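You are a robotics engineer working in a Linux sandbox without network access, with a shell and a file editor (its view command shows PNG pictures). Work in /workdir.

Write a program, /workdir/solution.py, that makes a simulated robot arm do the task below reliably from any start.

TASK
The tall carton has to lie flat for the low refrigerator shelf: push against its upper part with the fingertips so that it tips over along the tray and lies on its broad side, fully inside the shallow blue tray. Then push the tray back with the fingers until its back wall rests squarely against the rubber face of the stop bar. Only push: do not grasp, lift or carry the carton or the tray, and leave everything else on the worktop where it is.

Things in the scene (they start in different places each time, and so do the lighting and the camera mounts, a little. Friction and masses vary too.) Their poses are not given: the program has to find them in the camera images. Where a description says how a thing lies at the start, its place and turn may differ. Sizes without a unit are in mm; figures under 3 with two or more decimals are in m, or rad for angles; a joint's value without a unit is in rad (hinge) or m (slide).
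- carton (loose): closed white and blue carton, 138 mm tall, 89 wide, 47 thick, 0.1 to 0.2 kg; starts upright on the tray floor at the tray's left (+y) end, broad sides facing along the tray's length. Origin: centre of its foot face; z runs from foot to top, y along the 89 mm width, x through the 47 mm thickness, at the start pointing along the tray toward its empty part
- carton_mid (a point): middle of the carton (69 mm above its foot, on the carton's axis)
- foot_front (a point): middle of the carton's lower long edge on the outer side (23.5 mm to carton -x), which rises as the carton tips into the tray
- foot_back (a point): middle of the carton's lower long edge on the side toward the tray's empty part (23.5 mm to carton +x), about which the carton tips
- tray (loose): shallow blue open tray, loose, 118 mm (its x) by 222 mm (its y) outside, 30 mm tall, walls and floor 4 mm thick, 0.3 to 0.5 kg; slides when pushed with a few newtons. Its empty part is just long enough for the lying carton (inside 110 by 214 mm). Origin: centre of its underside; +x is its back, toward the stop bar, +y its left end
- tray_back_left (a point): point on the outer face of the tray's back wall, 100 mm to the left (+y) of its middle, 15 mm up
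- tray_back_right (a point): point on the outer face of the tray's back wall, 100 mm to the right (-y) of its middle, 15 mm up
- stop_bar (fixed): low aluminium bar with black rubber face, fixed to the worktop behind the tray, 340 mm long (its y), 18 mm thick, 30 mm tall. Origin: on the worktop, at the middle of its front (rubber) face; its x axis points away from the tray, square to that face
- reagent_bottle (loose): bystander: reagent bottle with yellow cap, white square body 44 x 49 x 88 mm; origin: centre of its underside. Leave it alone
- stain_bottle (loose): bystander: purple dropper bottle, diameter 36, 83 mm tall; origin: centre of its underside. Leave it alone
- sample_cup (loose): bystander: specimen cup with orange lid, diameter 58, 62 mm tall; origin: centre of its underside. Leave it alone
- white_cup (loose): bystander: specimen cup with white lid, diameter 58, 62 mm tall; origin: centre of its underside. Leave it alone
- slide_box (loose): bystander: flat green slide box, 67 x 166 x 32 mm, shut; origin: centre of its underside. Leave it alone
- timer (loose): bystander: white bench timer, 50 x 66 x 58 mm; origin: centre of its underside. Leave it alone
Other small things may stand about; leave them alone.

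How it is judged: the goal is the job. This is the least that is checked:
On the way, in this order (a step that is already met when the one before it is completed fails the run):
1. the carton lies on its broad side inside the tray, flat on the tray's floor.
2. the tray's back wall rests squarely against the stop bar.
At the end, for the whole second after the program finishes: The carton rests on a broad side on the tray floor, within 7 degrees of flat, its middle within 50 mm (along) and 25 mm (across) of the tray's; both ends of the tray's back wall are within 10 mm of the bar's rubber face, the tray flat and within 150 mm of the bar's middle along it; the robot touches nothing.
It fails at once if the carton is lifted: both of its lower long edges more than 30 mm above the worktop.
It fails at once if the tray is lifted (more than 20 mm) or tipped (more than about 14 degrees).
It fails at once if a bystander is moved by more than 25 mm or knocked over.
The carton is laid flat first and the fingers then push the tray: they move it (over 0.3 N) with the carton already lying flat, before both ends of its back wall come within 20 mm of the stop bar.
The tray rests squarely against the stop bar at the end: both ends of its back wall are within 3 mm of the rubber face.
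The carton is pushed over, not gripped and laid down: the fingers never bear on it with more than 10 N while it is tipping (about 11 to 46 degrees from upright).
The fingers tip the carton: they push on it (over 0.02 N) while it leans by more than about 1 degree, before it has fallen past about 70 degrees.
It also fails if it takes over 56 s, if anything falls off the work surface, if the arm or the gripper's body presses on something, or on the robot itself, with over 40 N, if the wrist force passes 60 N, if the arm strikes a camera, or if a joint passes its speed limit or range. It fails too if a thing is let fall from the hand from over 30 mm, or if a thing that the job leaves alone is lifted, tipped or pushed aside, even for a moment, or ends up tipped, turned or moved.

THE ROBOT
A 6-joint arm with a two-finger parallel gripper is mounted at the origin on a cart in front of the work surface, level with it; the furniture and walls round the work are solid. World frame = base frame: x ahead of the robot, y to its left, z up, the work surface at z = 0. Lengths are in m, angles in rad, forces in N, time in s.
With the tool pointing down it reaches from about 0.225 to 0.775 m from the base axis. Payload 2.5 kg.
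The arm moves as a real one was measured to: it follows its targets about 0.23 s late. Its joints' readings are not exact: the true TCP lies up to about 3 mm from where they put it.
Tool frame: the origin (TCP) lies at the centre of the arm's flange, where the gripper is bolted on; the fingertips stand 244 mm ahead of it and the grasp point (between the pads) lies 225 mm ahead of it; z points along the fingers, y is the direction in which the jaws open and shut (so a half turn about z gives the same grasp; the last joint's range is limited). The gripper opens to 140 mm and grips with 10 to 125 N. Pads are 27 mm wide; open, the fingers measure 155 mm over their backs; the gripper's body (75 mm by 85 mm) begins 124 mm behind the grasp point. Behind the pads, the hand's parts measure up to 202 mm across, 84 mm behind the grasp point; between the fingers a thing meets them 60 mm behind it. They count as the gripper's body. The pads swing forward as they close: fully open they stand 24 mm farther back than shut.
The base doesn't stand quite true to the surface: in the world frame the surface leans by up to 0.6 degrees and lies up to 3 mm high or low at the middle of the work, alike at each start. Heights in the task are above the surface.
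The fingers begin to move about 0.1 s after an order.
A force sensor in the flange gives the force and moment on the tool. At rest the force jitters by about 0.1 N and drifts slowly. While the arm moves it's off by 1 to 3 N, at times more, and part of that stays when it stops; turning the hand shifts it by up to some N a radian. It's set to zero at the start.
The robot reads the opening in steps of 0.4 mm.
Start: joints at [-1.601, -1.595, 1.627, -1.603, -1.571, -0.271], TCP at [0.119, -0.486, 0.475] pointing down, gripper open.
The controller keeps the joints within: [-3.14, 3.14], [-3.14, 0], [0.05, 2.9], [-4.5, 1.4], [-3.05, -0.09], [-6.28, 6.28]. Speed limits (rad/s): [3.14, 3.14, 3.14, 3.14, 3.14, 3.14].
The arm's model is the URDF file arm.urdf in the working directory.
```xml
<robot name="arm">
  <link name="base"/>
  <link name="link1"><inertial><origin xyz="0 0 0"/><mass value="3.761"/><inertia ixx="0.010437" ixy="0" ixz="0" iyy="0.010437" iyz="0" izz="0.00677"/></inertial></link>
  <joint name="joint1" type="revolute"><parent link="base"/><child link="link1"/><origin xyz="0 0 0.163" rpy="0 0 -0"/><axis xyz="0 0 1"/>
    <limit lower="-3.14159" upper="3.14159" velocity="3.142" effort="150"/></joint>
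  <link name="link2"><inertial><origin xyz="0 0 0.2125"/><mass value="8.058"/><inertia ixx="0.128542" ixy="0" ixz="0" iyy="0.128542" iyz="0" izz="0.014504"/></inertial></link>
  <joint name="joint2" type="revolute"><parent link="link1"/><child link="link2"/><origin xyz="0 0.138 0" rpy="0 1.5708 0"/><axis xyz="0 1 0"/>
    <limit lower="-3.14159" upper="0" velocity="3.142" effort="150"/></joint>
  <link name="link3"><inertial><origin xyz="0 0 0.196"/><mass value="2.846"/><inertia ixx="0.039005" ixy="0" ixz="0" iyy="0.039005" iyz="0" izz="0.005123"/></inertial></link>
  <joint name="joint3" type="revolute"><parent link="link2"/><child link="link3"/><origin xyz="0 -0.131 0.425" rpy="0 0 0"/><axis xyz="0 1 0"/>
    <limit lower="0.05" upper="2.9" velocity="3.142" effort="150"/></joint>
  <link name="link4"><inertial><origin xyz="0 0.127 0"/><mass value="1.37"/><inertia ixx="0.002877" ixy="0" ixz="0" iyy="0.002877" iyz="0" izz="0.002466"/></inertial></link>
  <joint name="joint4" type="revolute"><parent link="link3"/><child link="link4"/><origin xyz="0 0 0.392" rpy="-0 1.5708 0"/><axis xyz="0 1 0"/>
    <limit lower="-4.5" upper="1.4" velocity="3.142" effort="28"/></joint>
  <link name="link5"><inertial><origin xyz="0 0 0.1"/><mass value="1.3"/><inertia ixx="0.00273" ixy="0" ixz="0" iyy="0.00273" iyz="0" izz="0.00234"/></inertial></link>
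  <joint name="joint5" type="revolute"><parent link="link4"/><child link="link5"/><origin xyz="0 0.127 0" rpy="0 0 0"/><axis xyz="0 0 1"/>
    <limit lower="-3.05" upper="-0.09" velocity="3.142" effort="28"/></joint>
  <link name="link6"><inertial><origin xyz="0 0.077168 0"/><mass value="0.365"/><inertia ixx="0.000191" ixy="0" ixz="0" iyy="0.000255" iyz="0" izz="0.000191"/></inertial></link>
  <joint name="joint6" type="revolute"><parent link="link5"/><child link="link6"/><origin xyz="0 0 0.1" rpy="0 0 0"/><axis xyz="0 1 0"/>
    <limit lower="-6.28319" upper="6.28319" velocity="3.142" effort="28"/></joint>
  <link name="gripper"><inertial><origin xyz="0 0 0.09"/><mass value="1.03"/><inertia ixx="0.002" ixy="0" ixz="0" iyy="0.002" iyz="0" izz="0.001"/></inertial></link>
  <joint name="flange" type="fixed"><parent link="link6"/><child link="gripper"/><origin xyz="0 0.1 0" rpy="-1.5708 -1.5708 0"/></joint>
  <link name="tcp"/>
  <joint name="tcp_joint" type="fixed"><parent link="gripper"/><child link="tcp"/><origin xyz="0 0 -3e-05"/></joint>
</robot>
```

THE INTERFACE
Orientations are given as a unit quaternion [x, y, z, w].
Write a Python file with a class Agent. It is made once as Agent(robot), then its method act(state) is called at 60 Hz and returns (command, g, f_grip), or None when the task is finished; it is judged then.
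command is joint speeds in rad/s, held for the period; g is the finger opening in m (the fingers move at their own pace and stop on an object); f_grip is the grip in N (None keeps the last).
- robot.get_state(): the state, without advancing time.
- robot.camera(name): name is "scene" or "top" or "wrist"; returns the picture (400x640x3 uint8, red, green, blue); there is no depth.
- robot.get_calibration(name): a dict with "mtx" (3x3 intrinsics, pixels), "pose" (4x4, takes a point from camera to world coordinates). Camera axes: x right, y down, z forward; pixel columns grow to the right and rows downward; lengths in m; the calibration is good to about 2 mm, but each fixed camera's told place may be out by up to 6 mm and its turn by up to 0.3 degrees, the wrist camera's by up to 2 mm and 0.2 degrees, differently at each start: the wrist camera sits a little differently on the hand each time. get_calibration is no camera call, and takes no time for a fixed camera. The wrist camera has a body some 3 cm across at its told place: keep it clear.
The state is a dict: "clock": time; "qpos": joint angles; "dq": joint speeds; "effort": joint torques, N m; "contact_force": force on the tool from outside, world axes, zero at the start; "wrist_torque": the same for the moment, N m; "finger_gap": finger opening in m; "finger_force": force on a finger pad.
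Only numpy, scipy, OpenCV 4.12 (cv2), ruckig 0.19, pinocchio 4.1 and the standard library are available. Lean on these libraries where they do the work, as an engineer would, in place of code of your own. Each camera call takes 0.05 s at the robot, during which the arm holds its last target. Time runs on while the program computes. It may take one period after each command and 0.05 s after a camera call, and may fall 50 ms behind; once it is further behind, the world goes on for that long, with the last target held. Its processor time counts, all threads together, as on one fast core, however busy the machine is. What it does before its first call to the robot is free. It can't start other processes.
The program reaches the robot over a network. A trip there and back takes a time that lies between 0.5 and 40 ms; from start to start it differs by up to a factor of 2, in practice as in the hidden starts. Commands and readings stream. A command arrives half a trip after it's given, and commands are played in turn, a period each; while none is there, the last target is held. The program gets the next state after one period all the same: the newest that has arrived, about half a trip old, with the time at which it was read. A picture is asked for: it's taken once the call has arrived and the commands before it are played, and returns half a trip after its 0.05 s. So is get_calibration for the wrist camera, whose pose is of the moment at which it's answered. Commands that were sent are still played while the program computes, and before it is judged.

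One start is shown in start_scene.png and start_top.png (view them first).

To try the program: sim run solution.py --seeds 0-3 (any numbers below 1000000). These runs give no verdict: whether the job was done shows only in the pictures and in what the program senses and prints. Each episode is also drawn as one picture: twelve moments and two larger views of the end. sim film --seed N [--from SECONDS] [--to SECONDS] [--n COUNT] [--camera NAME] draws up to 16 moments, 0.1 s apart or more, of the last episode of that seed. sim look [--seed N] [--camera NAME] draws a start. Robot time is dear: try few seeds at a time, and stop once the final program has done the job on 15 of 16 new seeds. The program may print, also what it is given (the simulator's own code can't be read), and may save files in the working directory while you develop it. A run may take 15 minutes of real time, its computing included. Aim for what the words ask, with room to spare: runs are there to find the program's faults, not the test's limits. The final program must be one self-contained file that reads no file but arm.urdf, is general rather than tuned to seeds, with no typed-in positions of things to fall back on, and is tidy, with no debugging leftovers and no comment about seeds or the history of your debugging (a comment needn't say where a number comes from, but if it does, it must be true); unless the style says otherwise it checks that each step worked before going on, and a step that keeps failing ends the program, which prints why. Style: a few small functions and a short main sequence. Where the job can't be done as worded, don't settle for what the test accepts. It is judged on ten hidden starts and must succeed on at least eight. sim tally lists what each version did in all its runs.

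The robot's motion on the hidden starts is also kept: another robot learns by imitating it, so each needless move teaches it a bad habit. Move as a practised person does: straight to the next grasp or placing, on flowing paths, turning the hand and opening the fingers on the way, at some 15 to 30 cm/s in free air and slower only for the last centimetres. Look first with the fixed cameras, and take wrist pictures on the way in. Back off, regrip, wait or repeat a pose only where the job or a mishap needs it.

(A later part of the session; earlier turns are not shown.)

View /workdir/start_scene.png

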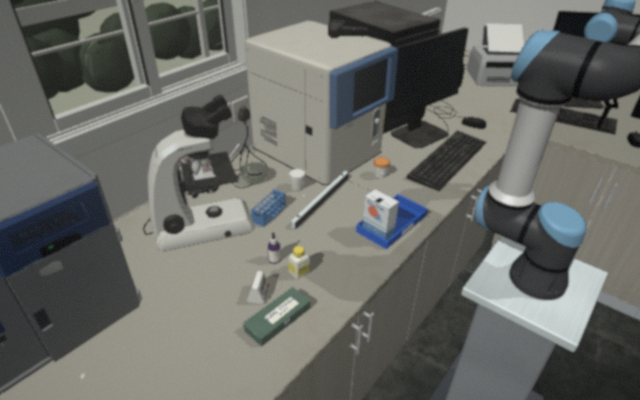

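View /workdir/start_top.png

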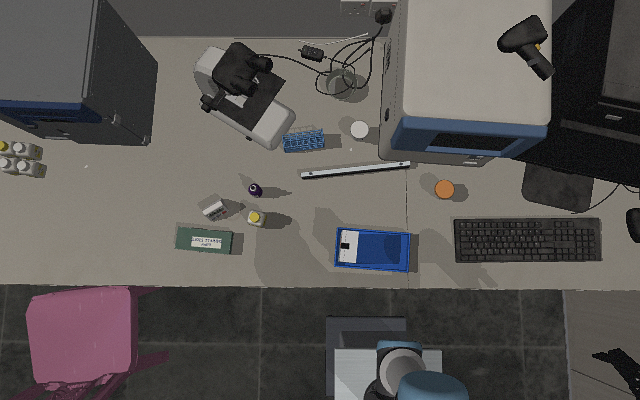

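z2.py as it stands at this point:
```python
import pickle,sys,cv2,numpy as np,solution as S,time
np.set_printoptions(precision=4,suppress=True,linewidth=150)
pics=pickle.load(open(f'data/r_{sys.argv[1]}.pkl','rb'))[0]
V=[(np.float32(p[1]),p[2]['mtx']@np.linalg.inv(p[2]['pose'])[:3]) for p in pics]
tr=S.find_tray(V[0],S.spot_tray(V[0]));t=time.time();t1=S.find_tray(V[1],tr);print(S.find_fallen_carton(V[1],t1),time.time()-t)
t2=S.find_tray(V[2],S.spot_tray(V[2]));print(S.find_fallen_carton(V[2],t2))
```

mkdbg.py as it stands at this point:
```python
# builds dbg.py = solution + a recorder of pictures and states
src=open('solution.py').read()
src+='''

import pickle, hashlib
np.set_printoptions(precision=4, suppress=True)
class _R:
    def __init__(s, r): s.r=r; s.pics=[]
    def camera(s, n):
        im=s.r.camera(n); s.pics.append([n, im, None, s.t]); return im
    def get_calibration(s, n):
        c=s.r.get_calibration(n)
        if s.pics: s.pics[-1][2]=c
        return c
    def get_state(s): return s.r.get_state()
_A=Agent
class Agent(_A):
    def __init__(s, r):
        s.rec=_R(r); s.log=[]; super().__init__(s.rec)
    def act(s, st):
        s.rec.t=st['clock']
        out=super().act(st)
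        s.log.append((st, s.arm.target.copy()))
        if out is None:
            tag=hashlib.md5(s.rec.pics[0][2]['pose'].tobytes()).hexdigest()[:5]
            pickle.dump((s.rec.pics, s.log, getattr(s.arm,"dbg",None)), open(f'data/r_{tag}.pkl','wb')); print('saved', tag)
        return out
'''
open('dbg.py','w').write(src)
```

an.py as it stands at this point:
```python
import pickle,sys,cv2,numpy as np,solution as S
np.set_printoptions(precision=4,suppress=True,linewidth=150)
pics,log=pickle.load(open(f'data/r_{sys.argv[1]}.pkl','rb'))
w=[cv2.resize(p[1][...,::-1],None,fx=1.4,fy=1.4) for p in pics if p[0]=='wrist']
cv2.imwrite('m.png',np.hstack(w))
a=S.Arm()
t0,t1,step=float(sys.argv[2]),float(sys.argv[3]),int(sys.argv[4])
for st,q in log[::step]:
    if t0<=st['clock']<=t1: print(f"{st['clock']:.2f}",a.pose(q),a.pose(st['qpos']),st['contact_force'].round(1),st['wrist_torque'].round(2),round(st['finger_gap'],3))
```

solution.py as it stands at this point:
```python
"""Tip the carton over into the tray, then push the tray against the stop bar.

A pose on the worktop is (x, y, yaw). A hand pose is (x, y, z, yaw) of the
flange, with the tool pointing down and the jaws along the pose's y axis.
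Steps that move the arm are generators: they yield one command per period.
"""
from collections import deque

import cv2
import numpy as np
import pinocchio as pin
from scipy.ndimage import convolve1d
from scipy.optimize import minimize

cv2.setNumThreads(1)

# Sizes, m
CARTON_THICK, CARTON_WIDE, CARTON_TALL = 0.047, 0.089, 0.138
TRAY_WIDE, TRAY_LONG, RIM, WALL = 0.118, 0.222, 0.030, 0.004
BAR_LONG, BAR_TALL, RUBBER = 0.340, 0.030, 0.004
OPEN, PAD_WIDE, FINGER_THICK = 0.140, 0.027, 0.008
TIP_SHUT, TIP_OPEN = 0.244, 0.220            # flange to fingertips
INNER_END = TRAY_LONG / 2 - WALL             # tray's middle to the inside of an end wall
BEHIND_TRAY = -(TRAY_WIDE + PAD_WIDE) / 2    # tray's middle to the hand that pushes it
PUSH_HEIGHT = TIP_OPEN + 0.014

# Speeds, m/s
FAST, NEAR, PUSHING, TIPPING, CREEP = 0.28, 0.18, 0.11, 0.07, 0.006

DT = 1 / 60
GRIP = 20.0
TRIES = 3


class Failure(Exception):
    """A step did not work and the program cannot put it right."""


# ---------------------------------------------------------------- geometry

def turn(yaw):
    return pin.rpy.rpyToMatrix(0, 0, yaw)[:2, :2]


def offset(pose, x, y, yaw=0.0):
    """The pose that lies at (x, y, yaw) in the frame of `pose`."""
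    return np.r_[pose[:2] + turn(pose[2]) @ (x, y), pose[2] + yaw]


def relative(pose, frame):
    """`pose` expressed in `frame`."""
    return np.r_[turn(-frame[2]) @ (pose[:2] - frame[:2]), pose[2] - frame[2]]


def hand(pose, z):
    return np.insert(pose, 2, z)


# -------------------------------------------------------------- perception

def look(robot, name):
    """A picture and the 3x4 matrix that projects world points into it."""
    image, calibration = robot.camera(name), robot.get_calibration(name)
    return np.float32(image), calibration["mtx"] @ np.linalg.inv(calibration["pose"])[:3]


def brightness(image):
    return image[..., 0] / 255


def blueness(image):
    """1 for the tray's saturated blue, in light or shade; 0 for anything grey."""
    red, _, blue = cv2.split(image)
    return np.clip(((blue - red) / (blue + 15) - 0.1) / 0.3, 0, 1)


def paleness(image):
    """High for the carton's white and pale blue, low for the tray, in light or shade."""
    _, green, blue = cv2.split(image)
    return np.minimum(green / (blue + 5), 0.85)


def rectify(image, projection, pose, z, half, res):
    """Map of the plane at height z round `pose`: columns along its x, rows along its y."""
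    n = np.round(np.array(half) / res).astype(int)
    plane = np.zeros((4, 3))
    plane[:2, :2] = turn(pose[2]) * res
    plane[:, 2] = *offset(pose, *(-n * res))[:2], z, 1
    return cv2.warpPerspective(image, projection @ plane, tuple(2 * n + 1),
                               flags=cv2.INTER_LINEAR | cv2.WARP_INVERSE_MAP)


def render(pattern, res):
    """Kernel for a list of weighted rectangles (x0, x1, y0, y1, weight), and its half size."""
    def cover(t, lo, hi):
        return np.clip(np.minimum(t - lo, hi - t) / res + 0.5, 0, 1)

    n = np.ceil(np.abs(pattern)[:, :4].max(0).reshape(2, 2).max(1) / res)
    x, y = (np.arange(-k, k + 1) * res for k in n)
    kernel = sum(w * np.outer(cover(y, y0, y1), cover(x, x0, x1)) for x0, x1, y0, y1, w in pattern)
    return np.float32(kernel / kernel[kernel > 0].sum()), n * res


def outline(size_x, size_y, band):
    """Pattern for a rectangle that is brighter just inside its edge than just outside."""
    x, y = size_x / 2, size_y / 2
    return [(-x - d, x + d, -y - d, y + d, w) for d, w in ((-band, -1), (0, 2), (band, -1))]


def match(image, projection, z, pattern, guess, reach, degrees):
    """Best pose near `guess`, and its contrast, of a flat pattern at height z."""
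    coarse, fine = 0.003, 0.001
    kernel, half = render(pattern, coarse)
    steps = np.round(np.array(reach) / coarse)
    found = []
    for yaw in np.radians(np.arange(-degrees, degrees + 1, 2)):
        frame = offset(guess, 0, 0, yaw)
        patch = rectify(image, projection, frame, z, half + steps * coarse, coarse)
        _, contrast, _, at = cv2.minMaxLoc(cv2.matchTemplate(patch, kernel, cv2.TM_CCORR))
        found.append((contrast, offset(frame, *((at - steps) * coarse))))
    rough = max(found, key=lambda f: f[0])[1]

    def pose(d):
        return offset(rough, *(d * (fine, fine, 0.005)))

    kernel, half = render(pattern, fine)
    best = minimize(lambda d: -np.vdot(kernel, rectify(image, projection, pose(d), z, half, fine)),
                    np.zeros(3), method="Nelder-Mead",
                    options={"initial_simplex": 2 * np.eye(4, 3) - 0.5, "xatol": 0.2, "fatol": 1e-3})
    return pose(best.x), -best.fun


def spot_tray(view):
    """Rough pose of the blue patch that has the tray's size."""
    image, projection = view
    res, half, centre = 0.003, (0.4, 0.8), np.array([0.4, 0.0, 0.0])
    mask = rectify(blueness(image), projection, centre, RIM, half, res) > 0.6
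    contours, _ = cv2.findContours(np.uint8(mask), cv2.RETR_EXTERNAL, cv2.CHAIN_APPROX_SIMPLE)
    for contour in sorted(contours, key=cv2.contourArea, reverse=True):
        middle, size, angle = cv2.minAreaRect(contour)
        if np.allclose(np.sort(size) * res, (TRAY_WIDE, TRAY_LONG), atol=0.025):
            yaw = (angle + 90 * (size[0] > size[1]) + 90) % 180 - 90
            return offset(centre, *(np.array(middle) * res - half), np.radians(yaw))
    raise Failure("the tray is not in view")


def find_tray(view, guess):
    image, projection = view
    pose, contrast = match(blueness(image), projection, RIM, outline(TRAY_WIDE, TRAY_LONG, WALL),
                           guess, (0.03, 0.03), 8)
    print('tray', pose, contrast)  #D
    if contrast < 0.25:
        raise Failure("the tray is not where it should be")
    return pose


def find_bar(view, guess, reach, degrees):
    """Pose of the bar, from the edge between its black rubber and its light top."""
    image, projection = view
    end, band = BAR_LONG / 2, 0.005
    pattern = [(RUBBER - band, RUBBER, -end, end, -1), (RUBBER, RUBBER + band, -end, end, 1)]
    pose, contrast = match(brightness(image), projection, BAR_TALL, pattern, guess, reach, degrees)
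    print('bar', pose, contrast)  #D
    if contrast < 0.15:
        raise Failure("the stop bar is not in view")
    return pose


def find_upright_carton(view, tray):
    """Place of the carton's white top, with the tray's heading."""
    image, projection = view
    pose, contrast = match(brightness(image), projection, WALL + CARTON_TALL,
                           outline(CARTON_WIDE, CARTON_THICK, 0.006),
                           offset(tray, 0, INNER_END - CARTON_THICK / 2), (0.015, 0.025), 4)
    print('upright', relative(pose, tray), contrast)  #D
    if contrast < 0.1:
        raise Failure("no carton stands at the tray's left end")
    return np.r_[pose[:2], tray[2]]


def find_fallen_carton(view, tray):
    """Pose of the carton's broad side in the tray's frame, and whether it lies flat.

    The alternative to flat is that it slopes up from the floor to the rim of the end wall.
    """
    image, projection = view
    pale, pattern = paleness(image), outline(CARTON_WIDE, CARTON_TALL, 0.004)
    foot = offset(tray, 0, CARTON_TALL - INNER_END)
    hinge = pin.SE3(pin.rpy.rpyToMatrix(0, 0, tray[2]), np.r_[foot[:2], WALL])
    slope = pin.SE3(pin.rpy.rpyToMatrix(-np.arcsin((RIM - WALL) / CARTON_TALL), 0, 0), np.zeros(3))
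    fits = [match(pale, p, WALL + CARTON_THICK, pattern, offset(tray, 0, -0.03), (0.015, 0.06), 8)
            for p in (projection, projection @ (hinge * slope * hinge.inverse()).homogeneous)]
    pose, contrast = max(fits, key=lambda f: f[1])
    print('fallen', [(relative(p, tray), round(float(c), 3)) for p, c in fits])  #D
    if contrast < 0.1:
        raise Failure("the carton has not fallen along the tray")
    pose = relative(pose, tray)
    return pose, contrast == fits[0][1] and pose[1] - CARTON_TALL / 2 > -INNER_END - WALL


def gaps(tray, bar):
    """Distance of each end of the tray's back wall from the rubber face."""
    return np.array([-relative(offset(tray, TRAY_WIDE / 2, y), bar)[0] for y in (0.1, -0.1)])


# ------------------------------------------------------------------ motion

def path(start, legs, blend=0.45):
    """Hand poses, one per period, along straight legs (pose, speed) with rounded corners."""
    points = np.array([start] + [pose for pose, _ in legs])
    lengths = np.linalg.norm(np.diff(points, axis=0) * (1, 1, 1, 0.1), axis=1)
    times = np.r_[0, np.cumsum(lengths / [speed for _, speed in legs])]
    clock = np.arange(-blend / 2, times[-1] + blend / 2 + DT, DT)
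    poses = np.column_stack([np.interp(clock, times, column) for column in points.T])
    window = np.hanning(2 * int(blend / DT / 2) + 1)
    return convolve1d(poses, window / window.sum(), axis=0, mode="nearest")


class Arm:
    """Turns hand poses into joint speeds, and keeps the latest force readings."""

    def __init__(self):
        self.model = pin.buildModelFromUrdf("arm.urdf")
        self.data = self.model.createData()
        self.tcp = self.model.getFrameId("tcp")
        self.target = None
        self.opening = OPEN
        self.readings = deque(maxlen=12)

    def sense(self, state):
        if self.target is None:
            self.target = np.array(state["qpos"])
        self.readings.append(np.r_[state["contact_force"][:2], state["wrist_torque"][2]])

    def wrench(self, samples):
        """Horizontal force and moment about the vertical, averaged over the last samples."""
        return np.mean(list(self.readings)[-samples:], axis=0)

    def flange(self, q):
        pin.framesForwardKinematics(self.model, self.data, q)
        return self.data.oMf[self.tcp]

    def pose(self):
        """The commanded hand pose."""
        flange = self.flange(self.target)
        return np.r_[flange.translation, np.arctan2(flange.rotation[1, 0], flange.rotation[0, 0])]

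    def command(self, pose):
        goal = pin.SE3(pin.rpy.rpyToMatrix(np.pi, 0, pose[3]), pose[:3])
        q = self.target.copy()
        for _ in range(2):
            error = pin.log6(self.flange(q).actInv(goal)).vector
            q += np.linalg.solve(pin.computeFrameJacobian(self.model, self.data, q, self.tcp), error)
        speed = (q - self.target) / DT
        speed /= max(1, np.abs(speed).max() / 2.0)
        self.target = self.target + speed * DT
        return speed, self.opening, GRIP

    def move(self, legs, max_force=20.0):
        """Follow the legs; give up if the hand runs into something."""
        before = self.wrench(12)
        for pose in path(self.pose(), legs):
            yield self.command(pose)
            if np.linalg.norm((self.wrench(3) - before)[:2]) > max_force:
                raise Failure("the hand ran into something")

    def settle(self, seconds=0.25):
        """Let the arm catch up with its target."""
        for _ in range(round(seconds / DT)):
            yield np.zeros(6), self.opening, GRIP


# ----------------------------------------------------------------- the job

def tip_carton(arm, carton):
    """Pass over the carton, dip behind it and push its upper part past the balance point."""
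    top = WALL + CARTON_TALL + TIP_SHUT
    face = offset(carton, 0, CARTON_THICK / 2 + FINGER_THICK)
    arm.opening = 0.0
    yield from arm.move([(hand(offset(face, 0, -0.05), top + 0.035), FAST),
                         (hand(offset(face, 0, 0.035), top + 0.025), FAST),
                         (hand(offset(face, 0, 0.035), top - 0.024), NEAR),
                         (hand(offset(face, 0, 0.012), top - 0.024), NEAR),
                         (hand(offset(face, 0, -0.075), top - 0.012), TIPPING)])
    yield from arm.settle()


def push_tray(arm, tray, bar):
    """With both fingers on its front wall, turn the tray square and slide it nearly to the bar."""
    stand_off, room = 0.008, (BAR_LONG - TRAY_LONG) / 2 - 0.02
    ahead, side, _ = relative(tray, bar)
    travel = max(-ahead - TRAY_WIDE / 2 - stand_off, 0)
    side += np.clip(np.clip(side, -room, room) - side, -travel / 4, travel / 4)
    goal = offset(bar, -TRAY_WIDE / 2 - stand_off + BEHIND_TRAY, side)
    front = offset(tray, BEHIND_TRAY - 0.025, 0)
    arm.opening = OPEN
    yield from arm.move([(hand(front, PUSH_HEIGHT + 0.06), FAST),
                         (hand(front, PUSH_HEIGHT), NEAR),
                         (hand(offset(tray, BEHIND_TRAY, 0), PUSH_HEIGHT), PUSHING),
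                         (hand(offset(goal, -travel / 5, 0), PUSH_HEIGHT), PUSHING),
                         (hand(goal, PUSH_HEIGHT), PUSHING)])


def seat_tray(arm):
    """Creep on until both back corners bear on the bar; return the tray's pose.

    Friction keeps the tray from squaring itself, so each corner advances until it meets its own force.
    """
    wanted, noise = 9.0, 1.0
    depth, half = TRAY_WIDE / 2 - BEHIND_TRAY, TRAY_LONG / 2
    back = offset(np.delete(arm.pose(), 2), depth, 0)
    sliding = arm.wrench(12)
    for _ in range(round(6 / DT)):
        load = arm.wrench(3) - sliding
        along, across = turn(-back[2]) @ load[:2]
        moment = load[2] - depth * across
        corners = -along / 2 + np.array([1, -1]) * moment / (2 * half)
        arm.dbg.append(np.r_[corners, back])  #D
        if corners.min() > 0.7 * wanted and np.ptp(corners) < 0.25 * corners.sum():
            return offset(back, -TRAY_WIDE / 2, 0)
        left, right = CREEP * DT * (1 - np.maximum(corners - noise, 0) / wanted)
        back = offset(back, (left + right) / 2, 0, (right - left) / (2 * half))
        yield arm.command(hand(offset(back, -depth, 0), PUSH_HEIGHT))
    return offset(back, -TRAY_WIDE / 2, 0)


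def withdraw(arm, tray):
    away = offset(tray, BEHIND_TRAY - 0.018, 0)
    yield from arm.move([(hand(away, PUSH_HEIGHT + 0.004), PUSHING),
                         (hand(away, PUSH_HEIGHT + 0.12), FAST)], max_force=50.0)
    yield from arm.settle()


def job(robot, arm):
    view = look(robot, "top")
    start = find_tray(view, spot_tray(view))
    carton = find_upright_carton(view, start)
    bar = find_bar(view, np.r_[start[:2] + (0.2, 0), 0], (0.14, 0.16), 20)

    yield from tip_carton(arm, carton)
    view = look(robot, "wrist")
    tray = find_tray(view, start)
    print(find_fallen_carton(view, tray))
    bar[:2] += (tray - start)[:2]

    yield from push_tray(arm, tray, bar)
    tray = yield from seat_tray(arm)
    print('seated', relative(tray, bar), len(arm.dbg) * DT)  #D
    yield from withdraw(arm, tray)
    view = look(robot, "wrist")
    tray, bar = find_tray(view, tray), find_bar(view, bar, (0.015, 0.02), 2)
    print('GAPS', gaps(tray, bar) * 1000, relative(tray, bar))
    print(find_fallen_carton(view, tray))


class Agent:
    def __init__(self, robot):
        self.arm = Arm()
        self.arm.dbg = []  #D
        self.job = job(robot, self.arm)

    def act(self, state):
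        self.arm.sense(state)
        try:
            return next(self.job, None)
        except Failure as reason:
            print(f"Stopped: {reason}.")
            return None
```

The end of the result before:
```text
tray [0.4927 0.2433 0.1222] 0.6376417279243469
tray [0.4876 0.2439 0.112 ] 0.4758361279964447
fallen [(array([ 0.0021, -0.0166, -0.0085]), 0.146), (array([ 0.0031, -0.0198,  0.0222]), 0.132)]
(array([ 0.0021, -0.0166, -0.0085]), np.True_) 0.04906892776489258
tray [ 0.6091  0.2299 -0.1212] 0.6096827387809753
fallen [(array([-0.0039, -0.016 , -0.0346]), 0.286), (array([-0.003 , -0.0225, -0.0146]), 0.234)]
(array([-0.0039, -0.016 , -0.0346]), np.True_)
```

```bash
cd /workdir; python - <<'E'
s=open('solution.py').read()
a=s.index('    fits = [match(pale');b=s.index('    pose, contrast = max(fits')
s=s[:a]+'''    sloped = projection @ (hinge * slope * hinge.inverse()).homogeneous
    fits = [match(pale, projection, WALL + CARTON_THICK, pattern, offset(tray, 0, 0), (0.012, 0.039), 8),
            match(pale, sloped, WALL + CARTON_THICK, pattern, offset(tray, 0, -0.065), (0.012, 0.027), 8)]
'''+s[b:]
s=s.replace('''    if contrast < 0.1:
        raise Failure("the carton has not''','''    if contrast < 0.05:
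        raise Failure("the carton has not''')
open('solution.py','w').write(s)
E
python z2.py 4623c; python mkdbg.py; sim run dbg.py --seeds 0-3
```

```text
tray [0.4927 0.2433 0.1222] 0.6376417279243469
tray [0.4876 0.2439 0.112 ] 0.4758361279964447
fallen [(array([ 0.0021, -0.0166, -0.0085]), 0.146), (array([ 0.0034, -0.0405,  0.0078]), 0.044)]
(array([ 0.0021, -0.0166, -0.0085]), np.True_) 0.04523420333862305
tray [ 0.6091  0.2299 -0.1212] 0.6096827387809753
fallen [(array([-0.004 , -0.016 , -0.0346]), 0.286), (array([-0.0029, -0.0712,  0.0215]), 0.067)]
(array([-0.004 , -0.016 , -0.0346]), np.True_)
seed 0: ran (13.99 s, 0.06 s of it while the program computed)
  peaks (forces smoothed over 0.04 s; joint_speed as a share of its limit): {'wrist_N': 25.99, 'joint_speed': 0.29}
  printed:
    tray [0.4927 0.2433 0.1222] 0.6376417279243469
    upright [ 0.      0.0775 -0.0482] 0.2227112054824829
    bar [ 0.665   0.1567 -0.1214] 0.5223254561424255
    tray [0.4873 0.2438 0.1153] 0.4487113356590271
    fallen [(array([ 0.0028, -0.016 , -0.0149]), 0.154), (array([ 0.004 , -0.0421,  0.0181]), 0.04)]
    (array([ 0.0028, -0.016 , -0.0149]), np.True_)
    seated [-0.0544  0.0377  0.0227] 2.6333333333333333
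    tray [ 0.6072  0.203  -0.099 ] 0.5628523826599121
    bar [ 0.6616  0.1605 -0.1095] 0.5064548254013062
    GAPS [ 0.7289 -1.3718] [-0.0587  0.0363  0.0105]
    fallen [(array([-0.0048, -0.0137, -0.0381]), 0.277), (array([-0.0041, -0.0557,  0.0062]), 0.073)]
    (array([-0.0048, -0.0137, -0.0381]), np.True_)
    saved 4623c
seed 1: ran (13.77 s, 0.12 s of it while the program computed)
  peaks (forces smoothed over 0.04 s; joint_speed as a share of its limit): {'wrist_N': 28.31, 'joint_speed': 0.3}
  printed:
    tray [0.438  0.1795 0.1518] 0.8121023178100586
    upright [0.0013 0.0716 0.0034] 0.4354534149169922
    bar [0.668  0.1961 0.1054] 0.4305473864078522
    tray [0.4426 0.1727 0.1561] 0.6198900938034058
    fallen [(array([ 0.0011, -0.0189, -0.0402]), 0.061), (array([ 0.0054, -0.0445,  0.0386]), 0.06)]
    (array([ 0.0011, -0.0189, -0.0402]), np.True_)
    seated [-0.0561  0.0065  0.0198] 2.2666666666666666
    tray [0.6128 0.1909 0.115 ] 0.6854181289672852
    bar [0.6726 0.1912 0.1152] 0.36139562726020813
    GAPS [0.3639 0.4073] [-0.0594  0.0065 -0.0002]
    fallen [(array([-0.0005, -0.0204,  0.0075]), 0.158), (array([ 0.0012, -0.0448,  0.0262]), 0.044)]
    (array([-0.0005, -0.0204,  0.0075]), np.True_)
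    saved 9a1ae
seed 2: ran (12.67 s, 0.12 s of it while the program computed)
  peaks (forces smoothed over 0.04 s; joint_speed as a share of its limit): {'wrist_N': 30.27, 'joint_speed': 0.25}
  printed:
    tray [ 0.559   0.0901 -0.2908] 0.6575150489807129
    upright [-0.0008  0.0761 -0.0291] 0.35714250802993774
    bar [ 0.6902  0.1523 -0.1008] 0.4785493314266205
    tray [ 0.5555  0.0884 -0.2924] 0.5663293600082397
    fallen [(array([-0.0019, -0.0172, -0.0135]), 0.159), (array([-0.0006, -0.0429, -0.001 ]), 0.044)]
    (array([-0.0019, -0.0172, -0.0135]), np.True_)
    seated [-0.0578 -0.062   0.0202] 2.0666666666666664
    tray [ 0.6191  0.0935 -0.0959] 0.6641720533370972
    bar [ 0.6843  0.1524 -0.093 ] 0.5072681903839111
    GAPS [0.1308 0.7177] [-0.0594 -0.0647 -0.0029]
    fallen [(array([-0.0064, -0.0175, -0.0203]), 0.272), (array([-0.0046, -0.0441,  0.0257]), 0.057)]
    (array([-0.0064, -0.0175, -0.0203]), np.True_)
    saved b71a8
seed 3: ran (12.22 s, 0.12 s of it while the program computed)
  peaks (forces smoothed over 0.04 s; joint_speed as a share of its limit): {'wrist_N': 32.28, 'joint_speed': 0.25}
  printed:
    tray [ 0.5698  0.0694 -0.0623] 0.670830488204956
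    upright [ 0.0048  0.0734 -0.0009] 0.24809274077415466
    bar [0.6736 0.1387 0.0207] 0.48999106884002686
    tray [ 0.5718  0.075  -0.0643] 0.6171663403511047
    fallen [(array([ 0.0052, -0.0213, -0.0218]), 0.147), (array([ 0.0082, -0.0459,  0.0447]), 0.085)]
    (array([ 0.0052, -0.0213, -0.0218]), np.True_)
    seated [-0.0585 -0.0586  0.0162] 1.8833333333333333
    tray [0.6161 0.0837 0.0269] 0.6161192059516907
    bar [0.6738 0.1432 0.0262] 0.5188971757888794
    GAPS [0.253  0.1109] [-0.0592 -0.0581  0.0007]
    fallen [(array([ 0.0019, -0.0217, -0.003 ]), 0.258), (array([-0.    , -0.0455, -0.0382]), 0.085)]
    (array([ 0.0019, -0.0217, -0.003 ]), np.True_)
    saved 44c2e
seed 0 drawn, picture: /workdir/pics/film_13_0.png
seed 1 drawn, picture: /workdir/pics/film_13_1.png
seed 2 drawn, picture: /workdir/pics/film_13_2.png
seed 3 drawn, picture: /workdir/pics/film_13_3.png
4 run
```

```bash
cd /workdir; cat > an.py <<'E'
import pickle,sys,cv2,numpy as np,solution as S
np.set_printoptions(precision=4,suppress=True,linewidth=170)
W=[]
for tag in sys.argv[1:]:
    pics,log,dbg=pickle.load(open(f'data/r_{tag}.pkl','rb'))
    W.append(np.hstack([p[1][...,::-1] for p in pics if p[0]=='wrist']))
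    a=S.Arm()
    def ps(q): a.target=q; return a.pose()
    if not dbg: continue
    # first seat tick
    y=[S.offset(d[2:],-.1315,0) for d in dbg[1:2]][0]
    i0=int(np.argmin([np.linalg.norm(np.delete(ps(q),2)-y) for _,q in log[:len(log)-len(dbg)]]))
    print(tag)
    for k in range(-36,len(dbg)+30,6):
        st,q=log[i0+k]
        print(f"{st['clock']:.2f}",ps(q)[[0,1,3]],ps(st['qpos']),st['contact_force'].round(1),st['wrist_torque'].round(2),dbg[k][:2].round(1) if 0<=k<len(dbg) else '')
cv2.imwrite('m.png',np.vstack(W))
E
python an.py 4623c 9a1ae b71a8 44c2e
```

View /workdir/m.png

```text
4623c
7.98 [ 0.4881  0.219  -0.0809] [ 0.4594  0.2257  0.2341 -0.0043] [-11.3  -3.6   0.8] [0.12 0.83 0.16] 
8.08 [ 0.4985  0.2168 -0.105 ] [ 0.4698  0.2233  0.2341 -0.0321] [-10.   -2.5  -0. ] [0.07 0.77 0.14] 
8.18 [ 0.5092  0.215  -0.1183] [ 0.4802  0.221   0.234  -0.0594] [-9.9 -2.7 -1.1] [-0.    0.7   0.12] 
8.28 [ 0.5187  0.2137 -0.1214] [ 0.4906  0.2187  0.2339 -0.084 ] [-9.3 -2.9 -1.7] [-0.01  0.72  0.1 ] 
8.38 [ 0.5243  0.213  -0.1214] [ 0.5011  0.2168  0.2339 -0.1019] [-10.3  -3.2  -0.7] [-0.03  0.71  0.09] 
8.48 [ 0.5257  0.2128 -0.1214] [ 0.5107  0.2152  0.2339 -0.1121] [-9.3 -3.5 -0.7] [-0.06  0.63  0.07] 
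8.58 [ 0.5259  0.2128 -0.1214] [ 0.5178  0.214   0.2339 -0.1173] [-9.  -3.1 -2.1] [-0.08  0.62  0.07] [-0.3 -0.2]
8.68 [ 0.5265  0.2127 -0.1214] [ 0.522   0.2134  0.2339 -0.1197] [-9.7 -3.3 -0.9] [-0.06  0.73  0.08] [ 0.3 -0.2]
8.78 [ 0.527   0.2127 -0.1214] [ 0.5241  0.2131  0.2338 -0.1205] [-9.1 -2.9 -0.5] [-0.05  0.76  0.08] [-0.3  0.1]
8.88 [ 0.5276  0.2126 -0.1214] [ 0.5254  0.2129  0.2338 -0.1211] [-10.   -2.8  -0.8] [-0.05  0.79  0.08] [0.1 0.5]
8.98 [ 0.5282  0.2125 -0.1214] [ 0.5263  0.2128  0.2339 -0.1214] [-10.3  -3.5  -0.1] [-0.06  0.81  0.06] [0.6 0.3]
9.08 [ 0.5288  0.2124 -0.1214] [ 0.527   0.2127  0.2338 -0.1214] [-10.7  -3.6  -0.4] [-0.07  0.83  0.07] [0.9 0.2]
9.18 [ 0.5294  0.2124 -0.1214] [ 0.5276  0.2126  0.2338 -0.1214] [-10.2  -3.3  -0.3] [-0.06  0.8   0.07] [0.4 0.3]
9.28 [ 0.53    0.2123 -0.1214] [ 0.5283  0.2126  0.2338 -0.1214] [-10.   -3.2  -0.2] [-0.05  0.8   0.06] [0.3 0.3]
9.38 [ 0.5306  0.2122 -0.1214] [ 0.5289  0.2125  0.2339 -0.1214] [-9.6 -2.9 -0.8] [-0.05  0.78  0.07] [-0.1  0.2]
9.48 [ 0.5312  0.2122 -0.1214] [ 0.5295  0.2124  0.2338 -0.1214] [-9.7 -3.3 -0.8] [-0.07  0.78  0.07] [0.2 0.2]
9.58 [ 0.5318  0.2121 -0.1214] [ 0.5301  0.2123  0.2338 -0.1214] [-9.9 -3.3 -0.8] [-0.06  0.79  0.07] [0.2 0.2]
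9.68 [ 0.5324  0.212  -0.1214] [ 0.5306  0.2123  0.2338 -0.1214] [-9.8 -3.7 -0.8] [-0.07  0.79  0.06] [ 0.6 -0.1]
9.78 [ 0.533   0.2119 -0.1214] [ 0.5313  0.2122  0.2338 -0.1215] [-10.   -3.7  -1. ] [-0.08  0.78  0.06] [0.5 0. ]
9.88 [ 0.5336  0.2119 -0.1214] [ 0.5318  0.2121  0.2338 -0.1214] [-9.9 -3.7 -0.9] [-0.07  0.77  0.06] [0.3 0. ]
9.98 [ 0.5342  0.2118 -0.1214] [ 0.5324  0.212   0.2338 -0.1214] [-10.   -3.5  -0.8] [-0.08  0.78  0.07] [0.5 0.1]
10.08 [ 0.5348  0.2117 -0.1214] [ 0.533   0.212   0.2338 -0.1214] [-9.8 -2.8 -1. ] [-0.05  0.77  0.07] [0.2 0.3]
10.18 [ 0.5354  0.2116 -0.1214] [ 0.5336  0.2119  0.2338 -0.1215] [-9.6 -3.  -1.1] [-0.05  0.76  0.06] [-0.1  0.4]
10.28 [ 0.536   0.2116 -0.1214] [ 0.5342  0.2118  0.2338 -0.1213] [-9.5 -3.3 -1.2] [-0.06  0.75  0.06] [0.2 0.2]
10.38 [ 0.5366  0.2115 -0.1214] [ 0.5348  0.2117  0.2338 -0.1214] [-9.9 -3.2 -1.1] [-0.05  0.76  0.07] [0.3 0.1]
10.48 [ 0.5371  0.2114 -0.1211] [ 0.5353  0.2117  0.2338 -0.1211] [-15.2  -4.1   3.9] [-0.2   2.47  0.27] [3.8 1. ]
10.58 [ 0.5375  0.2111 -0.1195] [ 0.5357  0.2117  0.2338 -0.121 ] [-21.2  -5.6   8.5] [-0.39  4.16  0.47] [9.  1.6]
10.68 [ 0.5377  0.2107 -0.1166] [ 0.536   0.2116  0.2338 -0.1203] [-25.7  -6.8  12.6] [-0.54  5.57  0.61] [13.   2.1]
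10.78 [ 0.5377  0.2102 -0.1128] [ 0.5364  0.2114  0.2338 -0.1191] [-29.2  -7.9  14.7] [-0.62  6.39  0.7 ] [16.   2.7]
10.88 [ 0.5377  0.2097 -0.1087] [ 0.5366  0.2111  0.2338 -0.1169] [-29.5  -7.7  15.1] [-0.63  6.53  0.71] [16.6  2.9]
10.98 [ 0.5377  0.2092 -0.1047] [ 0.5368  0.2107  0.2338 -0.114 ] [-27.3  -7.5  12.8] [-0.59  6.03  0.64] [15.2  2.6]
11.08 [ 0.5377  0.2087 -0.1013] [ 0.5369  0.2102  0.2338 -0.1106] [-25.   -7.2   9.9] [-0.5   5.25  0.52] [13.   2.3]
11.18 [ 0.5379  0.2084 -0.0988] [ 0.537   0.2097  0.2338 -0.1073] [-23.6  -3.3   8.5] [ 0.    4.86 -0.26] [8.9 5.4]
11.28 [ 0.5378  0.2084 -0.0988] [ 0.537   0.2094  0.2338 -0.1046] [-26.    1.3  11. ] [ 0.54  5.62 -1.19] 
11.38 [ 0.5362  0.2085 -0.0988] [ 0.5369  0.2093  0.2338 -0.1017] [-28.5   3.2  13.1] [ 0.93  6.34 -1.35] 
11.48 [ 0.5308  0.2091 -0.0988] [ 0.5368  0.2091  0.2338 -0.1003] [-26.3   3.7  10.6] [ 1.2   5.76 -1.22] 
11.58 [ 0.5239  0.2097 -0.0988] [ 0.5358  0.2091  0.234  -0.099 ] [-10.4  -1.5  -2.9] [ 0.49  0.93 -0.09] 
11.68 [ 0.5205  0.2101 -0.0988] [ 0.5328  0.2089  0.2361 -0.099 ] [-7.4 -4.  -0.1] [-0.12  0.21  0.06] 
9a1ae
8.14 [0.4946 0.178  0.1082] [0.4654 0.1741 0.2341 0.1191] [ 0.5  7.1 -0.3] [-0.    0.32  0.12] 
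8.24 [0.5055 0.1793 0.106 ] [0.4763 0.1756 0.2341 0.1149] [-0.5  7.1 -1.4] [-0.01  0.32  0.12] 
8.34 [0.5164 0.1805 0.1054] [0.4872 0.177  0.234  0.1111] [ 0.2  5.9 -1.2] [-0.    0.32  0.11] 
8.44 [0.526  0.1815 0.1054] [0.4982 0.1783 0.234  0.1084] [-0.1  6.8 -1.3] [0.   0.34 0.11] 
8.54 [0.5315 0.1821 0.1054] [0.5089 0.1796 0.234  0.1069] [ 0.1  7.1 -1.5] [0.  0.3 0.1] 
8.64 [0.5329 0.1822 0.1054] [0.5185 0.1806 0.234  0.1061] [ 0.1  6.5 -1. ] [0.   0.24 0.11] 
8.74 [0.533  0.1822 0.1054] [0.5255 0.1814 0.2339 0.1057] [ 1.   6.4 -1. ] [0.01 0.22 0.12] [ 0.  -0.4]
8.84 [0.5336 0.1823 0.1054] [0.5294 0.1818 0.234  0.1055] [0.3 6.1 0.9] [-0.    0.32  0.11] [ 0.5 -0.2]
8.94 [0.5342 0.1824 0.1054] [0.5315 0.1821 0.2339 0.1055] [-0.4  6.4  0.1] [-0.01  0.39  0.11] [0.7 0.4]
9.04 [0.5348 0.1824 0.1054] [0.5327 0.1822 0.2339 0.1055] [ 0.1  6.4 -0.2] [-0.01  0.39  0.11] [0.5 0.1]
9.14 [0.5354 0.1825 0.1054] [0.5336 0.1823 0.2339 0.1054] [0.1 6.4 0.6] [-0.01  0.39  0.1 ] [0.6 0.1]
9.24 [0.536  0.1826 0.1054] [0.5343 0.1824 0.2339 0.1055] [0.  6.7 0.5] [-0.01  0.4   0.12] [0.4 0.1]
9.34 [0.5366 0.1826 0.1054] [0.5349 0.1824 0.2339 0.1054] [-0.4  6.6  0.4] [-0.01  0.39  0.12] [0.4 0.5]
9.44 [0.5372 0.1827 0.1054] [0.5355 0.1825 0.2339 0.1054] [-0.3  6.5  0.3] [-0.01  0.39  0.11] [0.4 0.4]
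9.54 [0.5378 0.1828 0.1054] [0.5361 0.1826 0.2339 0.1054] [0.  6.8 0.2] [-0.01  0.39  0.12] [0.5 0.2]
9.64 [0.5384 0.1828 0.1054] [0.5368 0.1826 0.2339 0.1054] [0.  6.5 0.3] [-0.01  0.39  0.12] [0.4 0.2]
9.74 [0.539  0.1829 0.1054] [0.5373 0.1827 0.2339 0.1054] [0.1 6.7 1. ] [-0.    0.38  0.12] [0.2 0.1]
9.84 [0.5396 0.1829 0.1054] [0.5379 0.1828 0.2339 0.1055] [-0.4  6.6  0.5] [-0.    0.38  0.12] [0.6 0.3]
9.94 [0.5402 0.183  0.1054] [0.5385 0.1828 0.2339 0.1054] [-0.6  6.6 -0.1] [-0.01  0.38  0.11] [0.6 0.5]
10.04 [0.5408 0.1831 0.1054] [0.5391 0.1829 0.2339 0.1054] [ 0.1  6.2 -0. ] [-0.    0.38  0.11] [0.6 0.2]
10.14 [0.5414 0.1831 0.1054] [0.5397 0.183  0.2339 0.1054] [0.2 6.2 0.2] [-0.01  0.37  0.12] [0.5 0.1]
10.24 [0.542  0.1832 0.1054] [0.5403 0.183  0.2339 0.1054] [0.2 6.4 0. ] [-0.01  0.37  0.11] [ 0.4 -0.1]
10.34 [0.5426 0.1833 0.1054] [0.5409 0.1831 0.2339 0.1054] [-1.2  5.9  0.9] [-0.13  0.85  0.19] [ 0.9 -0. ]
10.44 [0.5431 0.1832 0.1063] [0.5413 0.1832 0.2339 0.1057] [-7.2  3.6  7.2] [-0.53  2.69  0.5 ] [6.3 0.9]
10.54 [0.5434 0.1829 0.1087] [0.5417 0.1831 0.2339 0.1061] [-13.    1.7  11.4] [-0.91  4.36  0.79] [11.3  1.6]
10.64 [0.5436 0.1825 0.1122] [0.5421 0.1831 0.2339 0.1069] [-16.5  -0.4  14.4] [-1.25  5.49  0.93] [15.1  2. ]
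10.74 [0.5437 0.1819 0.1164] [0.5424 0.1829 0.2339 0.1087] [-17.7  -1.1  15.5] [-1.36  5.94  0.98] [16.8  2.3]
10.84 [0.5438 0.1814 0.1207] [0.5427 0.1825 0.2339 0.1114] [-17.1  -0.5  14.8] [-1.29  5.71  0.93] [16.2  2.6]
10.94 [0.544  0.1809 0.1244] [0.543  0.1821 0.2339 0.1148] [-15.3   0.7  13. ] [-1.09  5.15  0.71] [13.9  2.8]
11.04 [0.544  0.1808 0.1252] [0.5431 0.1817 0.2338 0.1177] [-16.5   7.7  12.3] [-0.54  5.3  -1.03] 
11.14 [0.5433 0.1807 0.1252] [0.5431 0.1815 0.2338 0.1207] [-20.4  10.1  15.9] [-0.17  6.5  -1.37] 
11.24 [0.5392 0.1802 0.1252] [0.543  0.1814 0.2339 0.1228] [-20.9  10.8  15.9] [ 0.09  6.58 -1.38] 
11.34 [0.5322 0.1793 0.1252] [0.5424 0.1812 0.234  0.1243] [-7.2 10.   2.1] [ 0.73  2.64 -0.45] 
11.44 [0.5273 0.1787 0.1252] [0.54   0.1804 0.2353 0.125 ] [ 1.8  6.1 -0.8] [ 0.04 -0.09  0.12] 
b71a8
7.21 [ 0.5053  0.1075 -0.2092] [ 0.4789  0.112   0.2378 -0.2833] [-0.4  1.9  0.2] [-0.02  0.02 -0.02] 
7.31 [ 0.5154  0.1066 -0.1659] [ 0.4877  0.1102  0.2357 -0.2644] [-2.8  0.5  3.4] [-0.48  1.01 -0.29] 
7.41 [ 0.5255  0.1057 -0.1279] [ 0.4972  0.1088  0.2348 -0.2341] [-2.8  0.5  1.9] [-0.18  0.69 -0.11] 
7.51 [ 0.5348  0.1048 -0.1063] [ 0.5071  0.1076  0.2344 -0.1976] [-1.7  1.1  1. ] [-0.21  0.66 -0.11] 
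7.61 [ 0.5403  0.1043 -0.1009] [ 0.5171  0.1065  0.2343 -0.1613] [-2.   1.   3.2] [-0.18  0.64 -0.09] 
7.71 [ 0.5418  0.1041 -0.1008] [ 0.5264  0.1056  0.2342 -0.1333] [-2.3  1.4  1.1] [-0.1   0.57 -0.08] 
7.81 [ 0.5419  0.1041 -0.1008] [ 0.5336  0.1049  0.2341 -0.1164] [-3.   1.3  1.9] [-0.09  0.55 -0.06] [-0.1  0.5]
7.91 [ 0.5425  0.1041 -0.1008] [ 0.5379  0.1045  0.2341 -0.108 ] [-2.8  1.2  2. ] [-0.09  0.6  -0.06] [ 0.4 -0.2]
8.01 [ 0.5431  0.104  -0.1008] [ 0.5401  0.1043  0.2341 -0.104 ] [-2.5  1.7  2.9] [-0.09  0.68 -0.05] [0.2 0.2]
8.11 [ 0.5437  0.1039 -0.1008] [ 0.5415  0.1042  0.234  -0.1022] [-2.5  2.   2.9] [-0.07  0.69 -0.06] [-0.   0.6]
8.21 [ 0.5443  0.1039 -0.1008] [ 0.5424  0.1041  0.234  -0.1014] [-3.1  2.   2.1] [-0.05  0.7  -0.04] [0.2 0.3]
8.31 [ 0.5449  0.1038 -0.1008] [ 0.5431  0.104   0.2341 -0.101 ] [-3.   2.3  1.8] [-0.01  0.7  -0.03] [0.3 0.5]
8.41 [ 0.5455  0.1038 -0.1008] [ 0.5437  0.1039  0.234  -0.1009] [-2.5  2.   2.3] [-0.    0.69 -0.02] [0.1 0.3]
8.51 [ 0.5461  0.1037 -0.1008] [ 0.5444  0.1039  0.234  -0.1009] [-2.7  1.8  1.7] [ 0.01  0.68 -0.01] [ 0.1 -0.1]
8.61 [ 0.5467  0.1036 -0.1008] [ 0.5449  0.1038  0.234  -0.1007] [-2.6  1.6  1.5] [ 0.01  0.68 -0.02] [ 0.3 -0. ]
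8.71 [ 0.5473  0.1036 -0.1008] [ 0.5455  0.1038  0.234  -0.1007] [-2.7  1.8  1.4] [ 0.02  0.68 -0.01] [0.3 0.1]
8.81 [ 0.5479  0.1035 -0.1008] [ 0.5461  0.1037  0.234  -0.1008] [-2.3  1.2  1.9] [ 0.01  0.67 -0.01] [ 0.3 -0.3]
8.91 [ 0.5485  0.1035 -0.1008] [ 0.5468  0.1036  0.234  -0.1008] [-2.4  2.   1.7] [ 0.02  0.66 -0.  ] [ 0.1 -0. ]
9.01 [ 0.5491  0.1034 -0.1008] [ 0.5473  0.1036  0.234  -0.1008] [-2.8  2.1  1.8] [ 0.01  0.67 -0.01] [0.1 0.1]
9.11 [ 0.5497  0.1033 -0.1008] [ 0.5479  0.1035  0.234  -0.1008] [-2.8  2.3  1.6] [ 0.01  0.66 -0.02] [0.2 0.3]
9.21 [ 0.5503  0.1033 -0.1005] [ 0.5484  0.1035  0.234  -0.1006] [-8.3  1.   6.6] [-0.02  2.31  0.18] [3.8 0.9]
9.31 [ 0.5506  0.103  -0.0989] [ 0.5488  0.1035  0.234  -0.1003] [-14.3   0.1  11.8] [-0.1   4.14  0.42] [8.8 1.8]
9.41 [ 0.5508  0.1026 -0.0962] [ 0.5492  0.1034  0.234  -0.0998] [-20.   -0.7  16.3] [-0.17  5.7   0.62] [13.4  2.9]
9.51 [ 0.5508  0.1022 -0.0926] [ 0.5495  0.1032  0.234  -0.0987] [-23.2  -1.8  19. ] [-0.21  6.68  0.73] [16.5  3.5]
9.61 [ 0.5507  0.1016 -0.0884] [ 0.5498  0.1029  0.234  -0.0968] [-24.   -1.6  19.5] [-0.21  6.9   0.75] [17.5  3.8]
9.71 [ 0.5506  0.1011 -0.0846] [ 0.55    0.1025  0.234  -0.0941] [-21.9  -1.5  18. ] [-0.19  6.43  0.67] [16.   3.8]
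9.81 [ 0.5507  0.1007 -0.0813] [ 0.55    0.1021  0.234  -0.0907] [-19.7  -0.3  15.2] [-0.09  5.65  0.45] [13.4  4. ]
9.91 [ 0.5507  0.1006 -0.0805] [ 0.55    0.1017  0.234  -0.088 ] [-18.4   6.4  14.1] [ 0.51  5.45 -1.14] 
10.01 [ 0.5499  0.1006 -0.0805] [ 0.55    0.1015  0.234  -0.0851] [-21.4   9.6  17.8] [ 1.05  6.36 -1.5 ] 
10.11 [ 0.5458  0.101  -0.0805] [ 0.5499  0.1014  0.234  -0.0829] [-21.7  10.5  17.7] [ 1.34  6.53 -1.53] 
10.21 [ 0.5388  0.1015 -0.0805] [ 0.5494  0.1013  0.2341 -0.0815] [-11.8   8.    7.1] [ 1.36  3.48 -0.81] 
10.31 [ 0.5339  0.1019 -0.0805] [ 0.5473  0.101   0.2351 -0.0808] [ 0.8  1.6 -0.8] [-0.03 -0.08 -0.01] 
44c2e
6.96 [ 0.5008  0.0804 -0.0526] [ 0.4808  0.0811  0.2475 -0.0642] [-2.4  0.7 -1. ] [-0.    0.09 -0.01] 
7.06 [ 0.5114  0.0813 -0.03  ] [ 0.4864  0.0808  0.2404 -0.0622] [-1.8 -0.2 -0.5] [-0.01  0.07 -0.01] 
7.16 [ 0.5219  0.0826 -0.0032] [ 0.4947  0.0806  0.237  -0.055 ] [-2.3 -0.2 -0.8] [-0.01  0.04 -0.  ] 
7.26 [0.531  0.0835 0.0146] [ 0.5042  0.081   0.2354 -0.0397] [-4.7 -0.7  1.1] [-0.2   0.77 -0.08] 
7.36 [0.5361 0.0838 0.0203] [ 0.5142  0.0818  0.2347 -0.0197] [-4.2 -0.8  0.7] [-0.19  0.58 -0.07] 
7.46 [0.5373 0.0838 0.0207] [ 0.5233  0.0826  0.2344 -0.0019] [-3.7 -0.3  1. ] [-0.15  0.5  -0.05] 
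7.56 [0.5374 0.0838 0.0207] [0.53   0.0832 0.2342 0.0095] [-2.9 -0.9  0.8] [-0.14  0.48 -0.04] [-0.1 -0.4]
7.66 [0.538  0.0838 0.0207] [0.5339 0.0835 0.2341 0.0156] [-3.9 -0.6  1.1] [-0.14  0.53 -0.05] [0.2 0.2]
7.76 [0.5386 0.0839 0.0207] [0.5359 0.0837 0.234  0.0184] [-4.4 -0.4  1.4] [-0.13  0.6  -0.04] [0.6 0.3]
7.86 [0.5392 0.0839 0.0207] [0.5371 0.0838 0.234  0.0198] [-4.4 -0.6  1.4] [-0.11  0.63 -0.04] [0.6 0.3]
7.96 [0.5398 0.0839 0.0207] [0.5379 0.0838 0.234  0.0203] [-4.1 -0.5  1.5] [-0.09  0.62 -0.03] [0.6 0.3]
8.06 [0.5404 0.0839 0.0207] [0.5386 0.0838 0.234  0.0205] [-4.1 -0.4  1.6] [-0.07  0.63 -0.02] [0.4 0.4]
8.16 [0.541  0.0839 0.0207] [0.5393 0.0838 0.234  0.0206] [-4.4 -0.4  1. ] [-0.05  0.63 -0.01] [0.6 0.4]
8.26 [0.5416 0.0839 0.0207] [0.5399 0.0839 0.234  0.0206] [-4.8 -0.1  1.3] [-0.06  0.62 -0.02] [0.6 0.5]
8.36 [0.5422 0.0839 0.0207] [0.5405 0.0839 0.234  0.0207] [-4.1 -0.4  1.2] [-0.05  0.62 -0.01] [0.6 0.2]
8.46 [0.5428 0.0839 0.0207] [0.5411 0.0839 0.234  0.0208] [-4.4 -0.4  1.2] [-0.04  0.62 -0.01] [0.6 0.2]
8.56 [0.5434 0.084  0.0207] [0.5417 0.0839 0.234  0.0207] [-4.  -0.1  0.5] [-0.04  0.62 -0.01] [0.4 0.3]
8.66 [0.544  0.084  0.0207] [0.5423 0.0839 0.234  0.0207] [-4.1  0.3  0.8] [-0.04  0.61 -0.01] [0.2 0.6]
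8.76 [0.5446 0.084  0.0207] [0.5429 0.0839 0.234  0.0207] [-4.3  0.4  0.8] [-0.03  0.62 -0.  ] [0.1 0.7]
8.86 [0.5452 0.084  0.0208] [0.5434 0.0839 0.2339 0.0207] [-8.1 -0.8  4.6] [-0.15  1.84  0.15] [2.6 1.3]
8.96 [0.5456 0.0838 0.022 ] [0.5439 0.0839 0.234  0.0211] [-14.3  -2.2  10.1] [-0.33  3.7   0.47] [7.9 2.1]
9.06 [0.5458 0.0835 0.0244] [0.5442 0.0839 0.234  0.0216] [-20.   -3.3  14.8] [-0.49  5.37  0.76] [12.7  3.1]
9.16 [0.5459 0.0831 0.0278] [0.5446 0.0838 0.234  0.0224] [-23.5  -4.6  17.8] [-0.63  6.45  0.9 ] [16.2  3.6]
9.26 [0.5459 0.0825 0.0318] [0.5448 0.0836 0.234  0.0241] [-25.   -5.3  18.8] [-0.7   6.79  0.89] [17.5  4.1]
9.36 [0.5459 0.082  0.0356] [0.5451 0.0832 0.234  0.0267] [-24.3  -4.7  17.9] [-0.59  6.58  0.68] [16.5  4.9]
9.46 [0.5458 0.0819 0.0369] [0.5451 0.0829 0.2339 0.0292] [-24.2   1.7  17.1] [ 0.    6.53 -0.78] 
9.56 [0.5454 0.0819 0.0369] [0.5451 0.0827 0.2339 0.0318] [-25.5   5.3  19.5] [ 0.36  7.04 -1.62] 
9.66 [0.5419 0.0817 0.0369] [0.545  0.0825 0.2339 0.034 ] [-26.4   7.   19.9] [ 0.67  7.3  -1.66] 
9.76 [0.5351 0.0815 0.0369] [0.5445 0.0824 0.2341 0.0355] [-17.3   5.6  11. ] [ 0.94  4.67 -1.04] 
9.86 [0.5295 0.0813 0.0369] [0.5427 0.0819 0.2349 0.0366] [-1.8 -0.3 -0.9] [-0.02 -0.05 -0.  ]
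```

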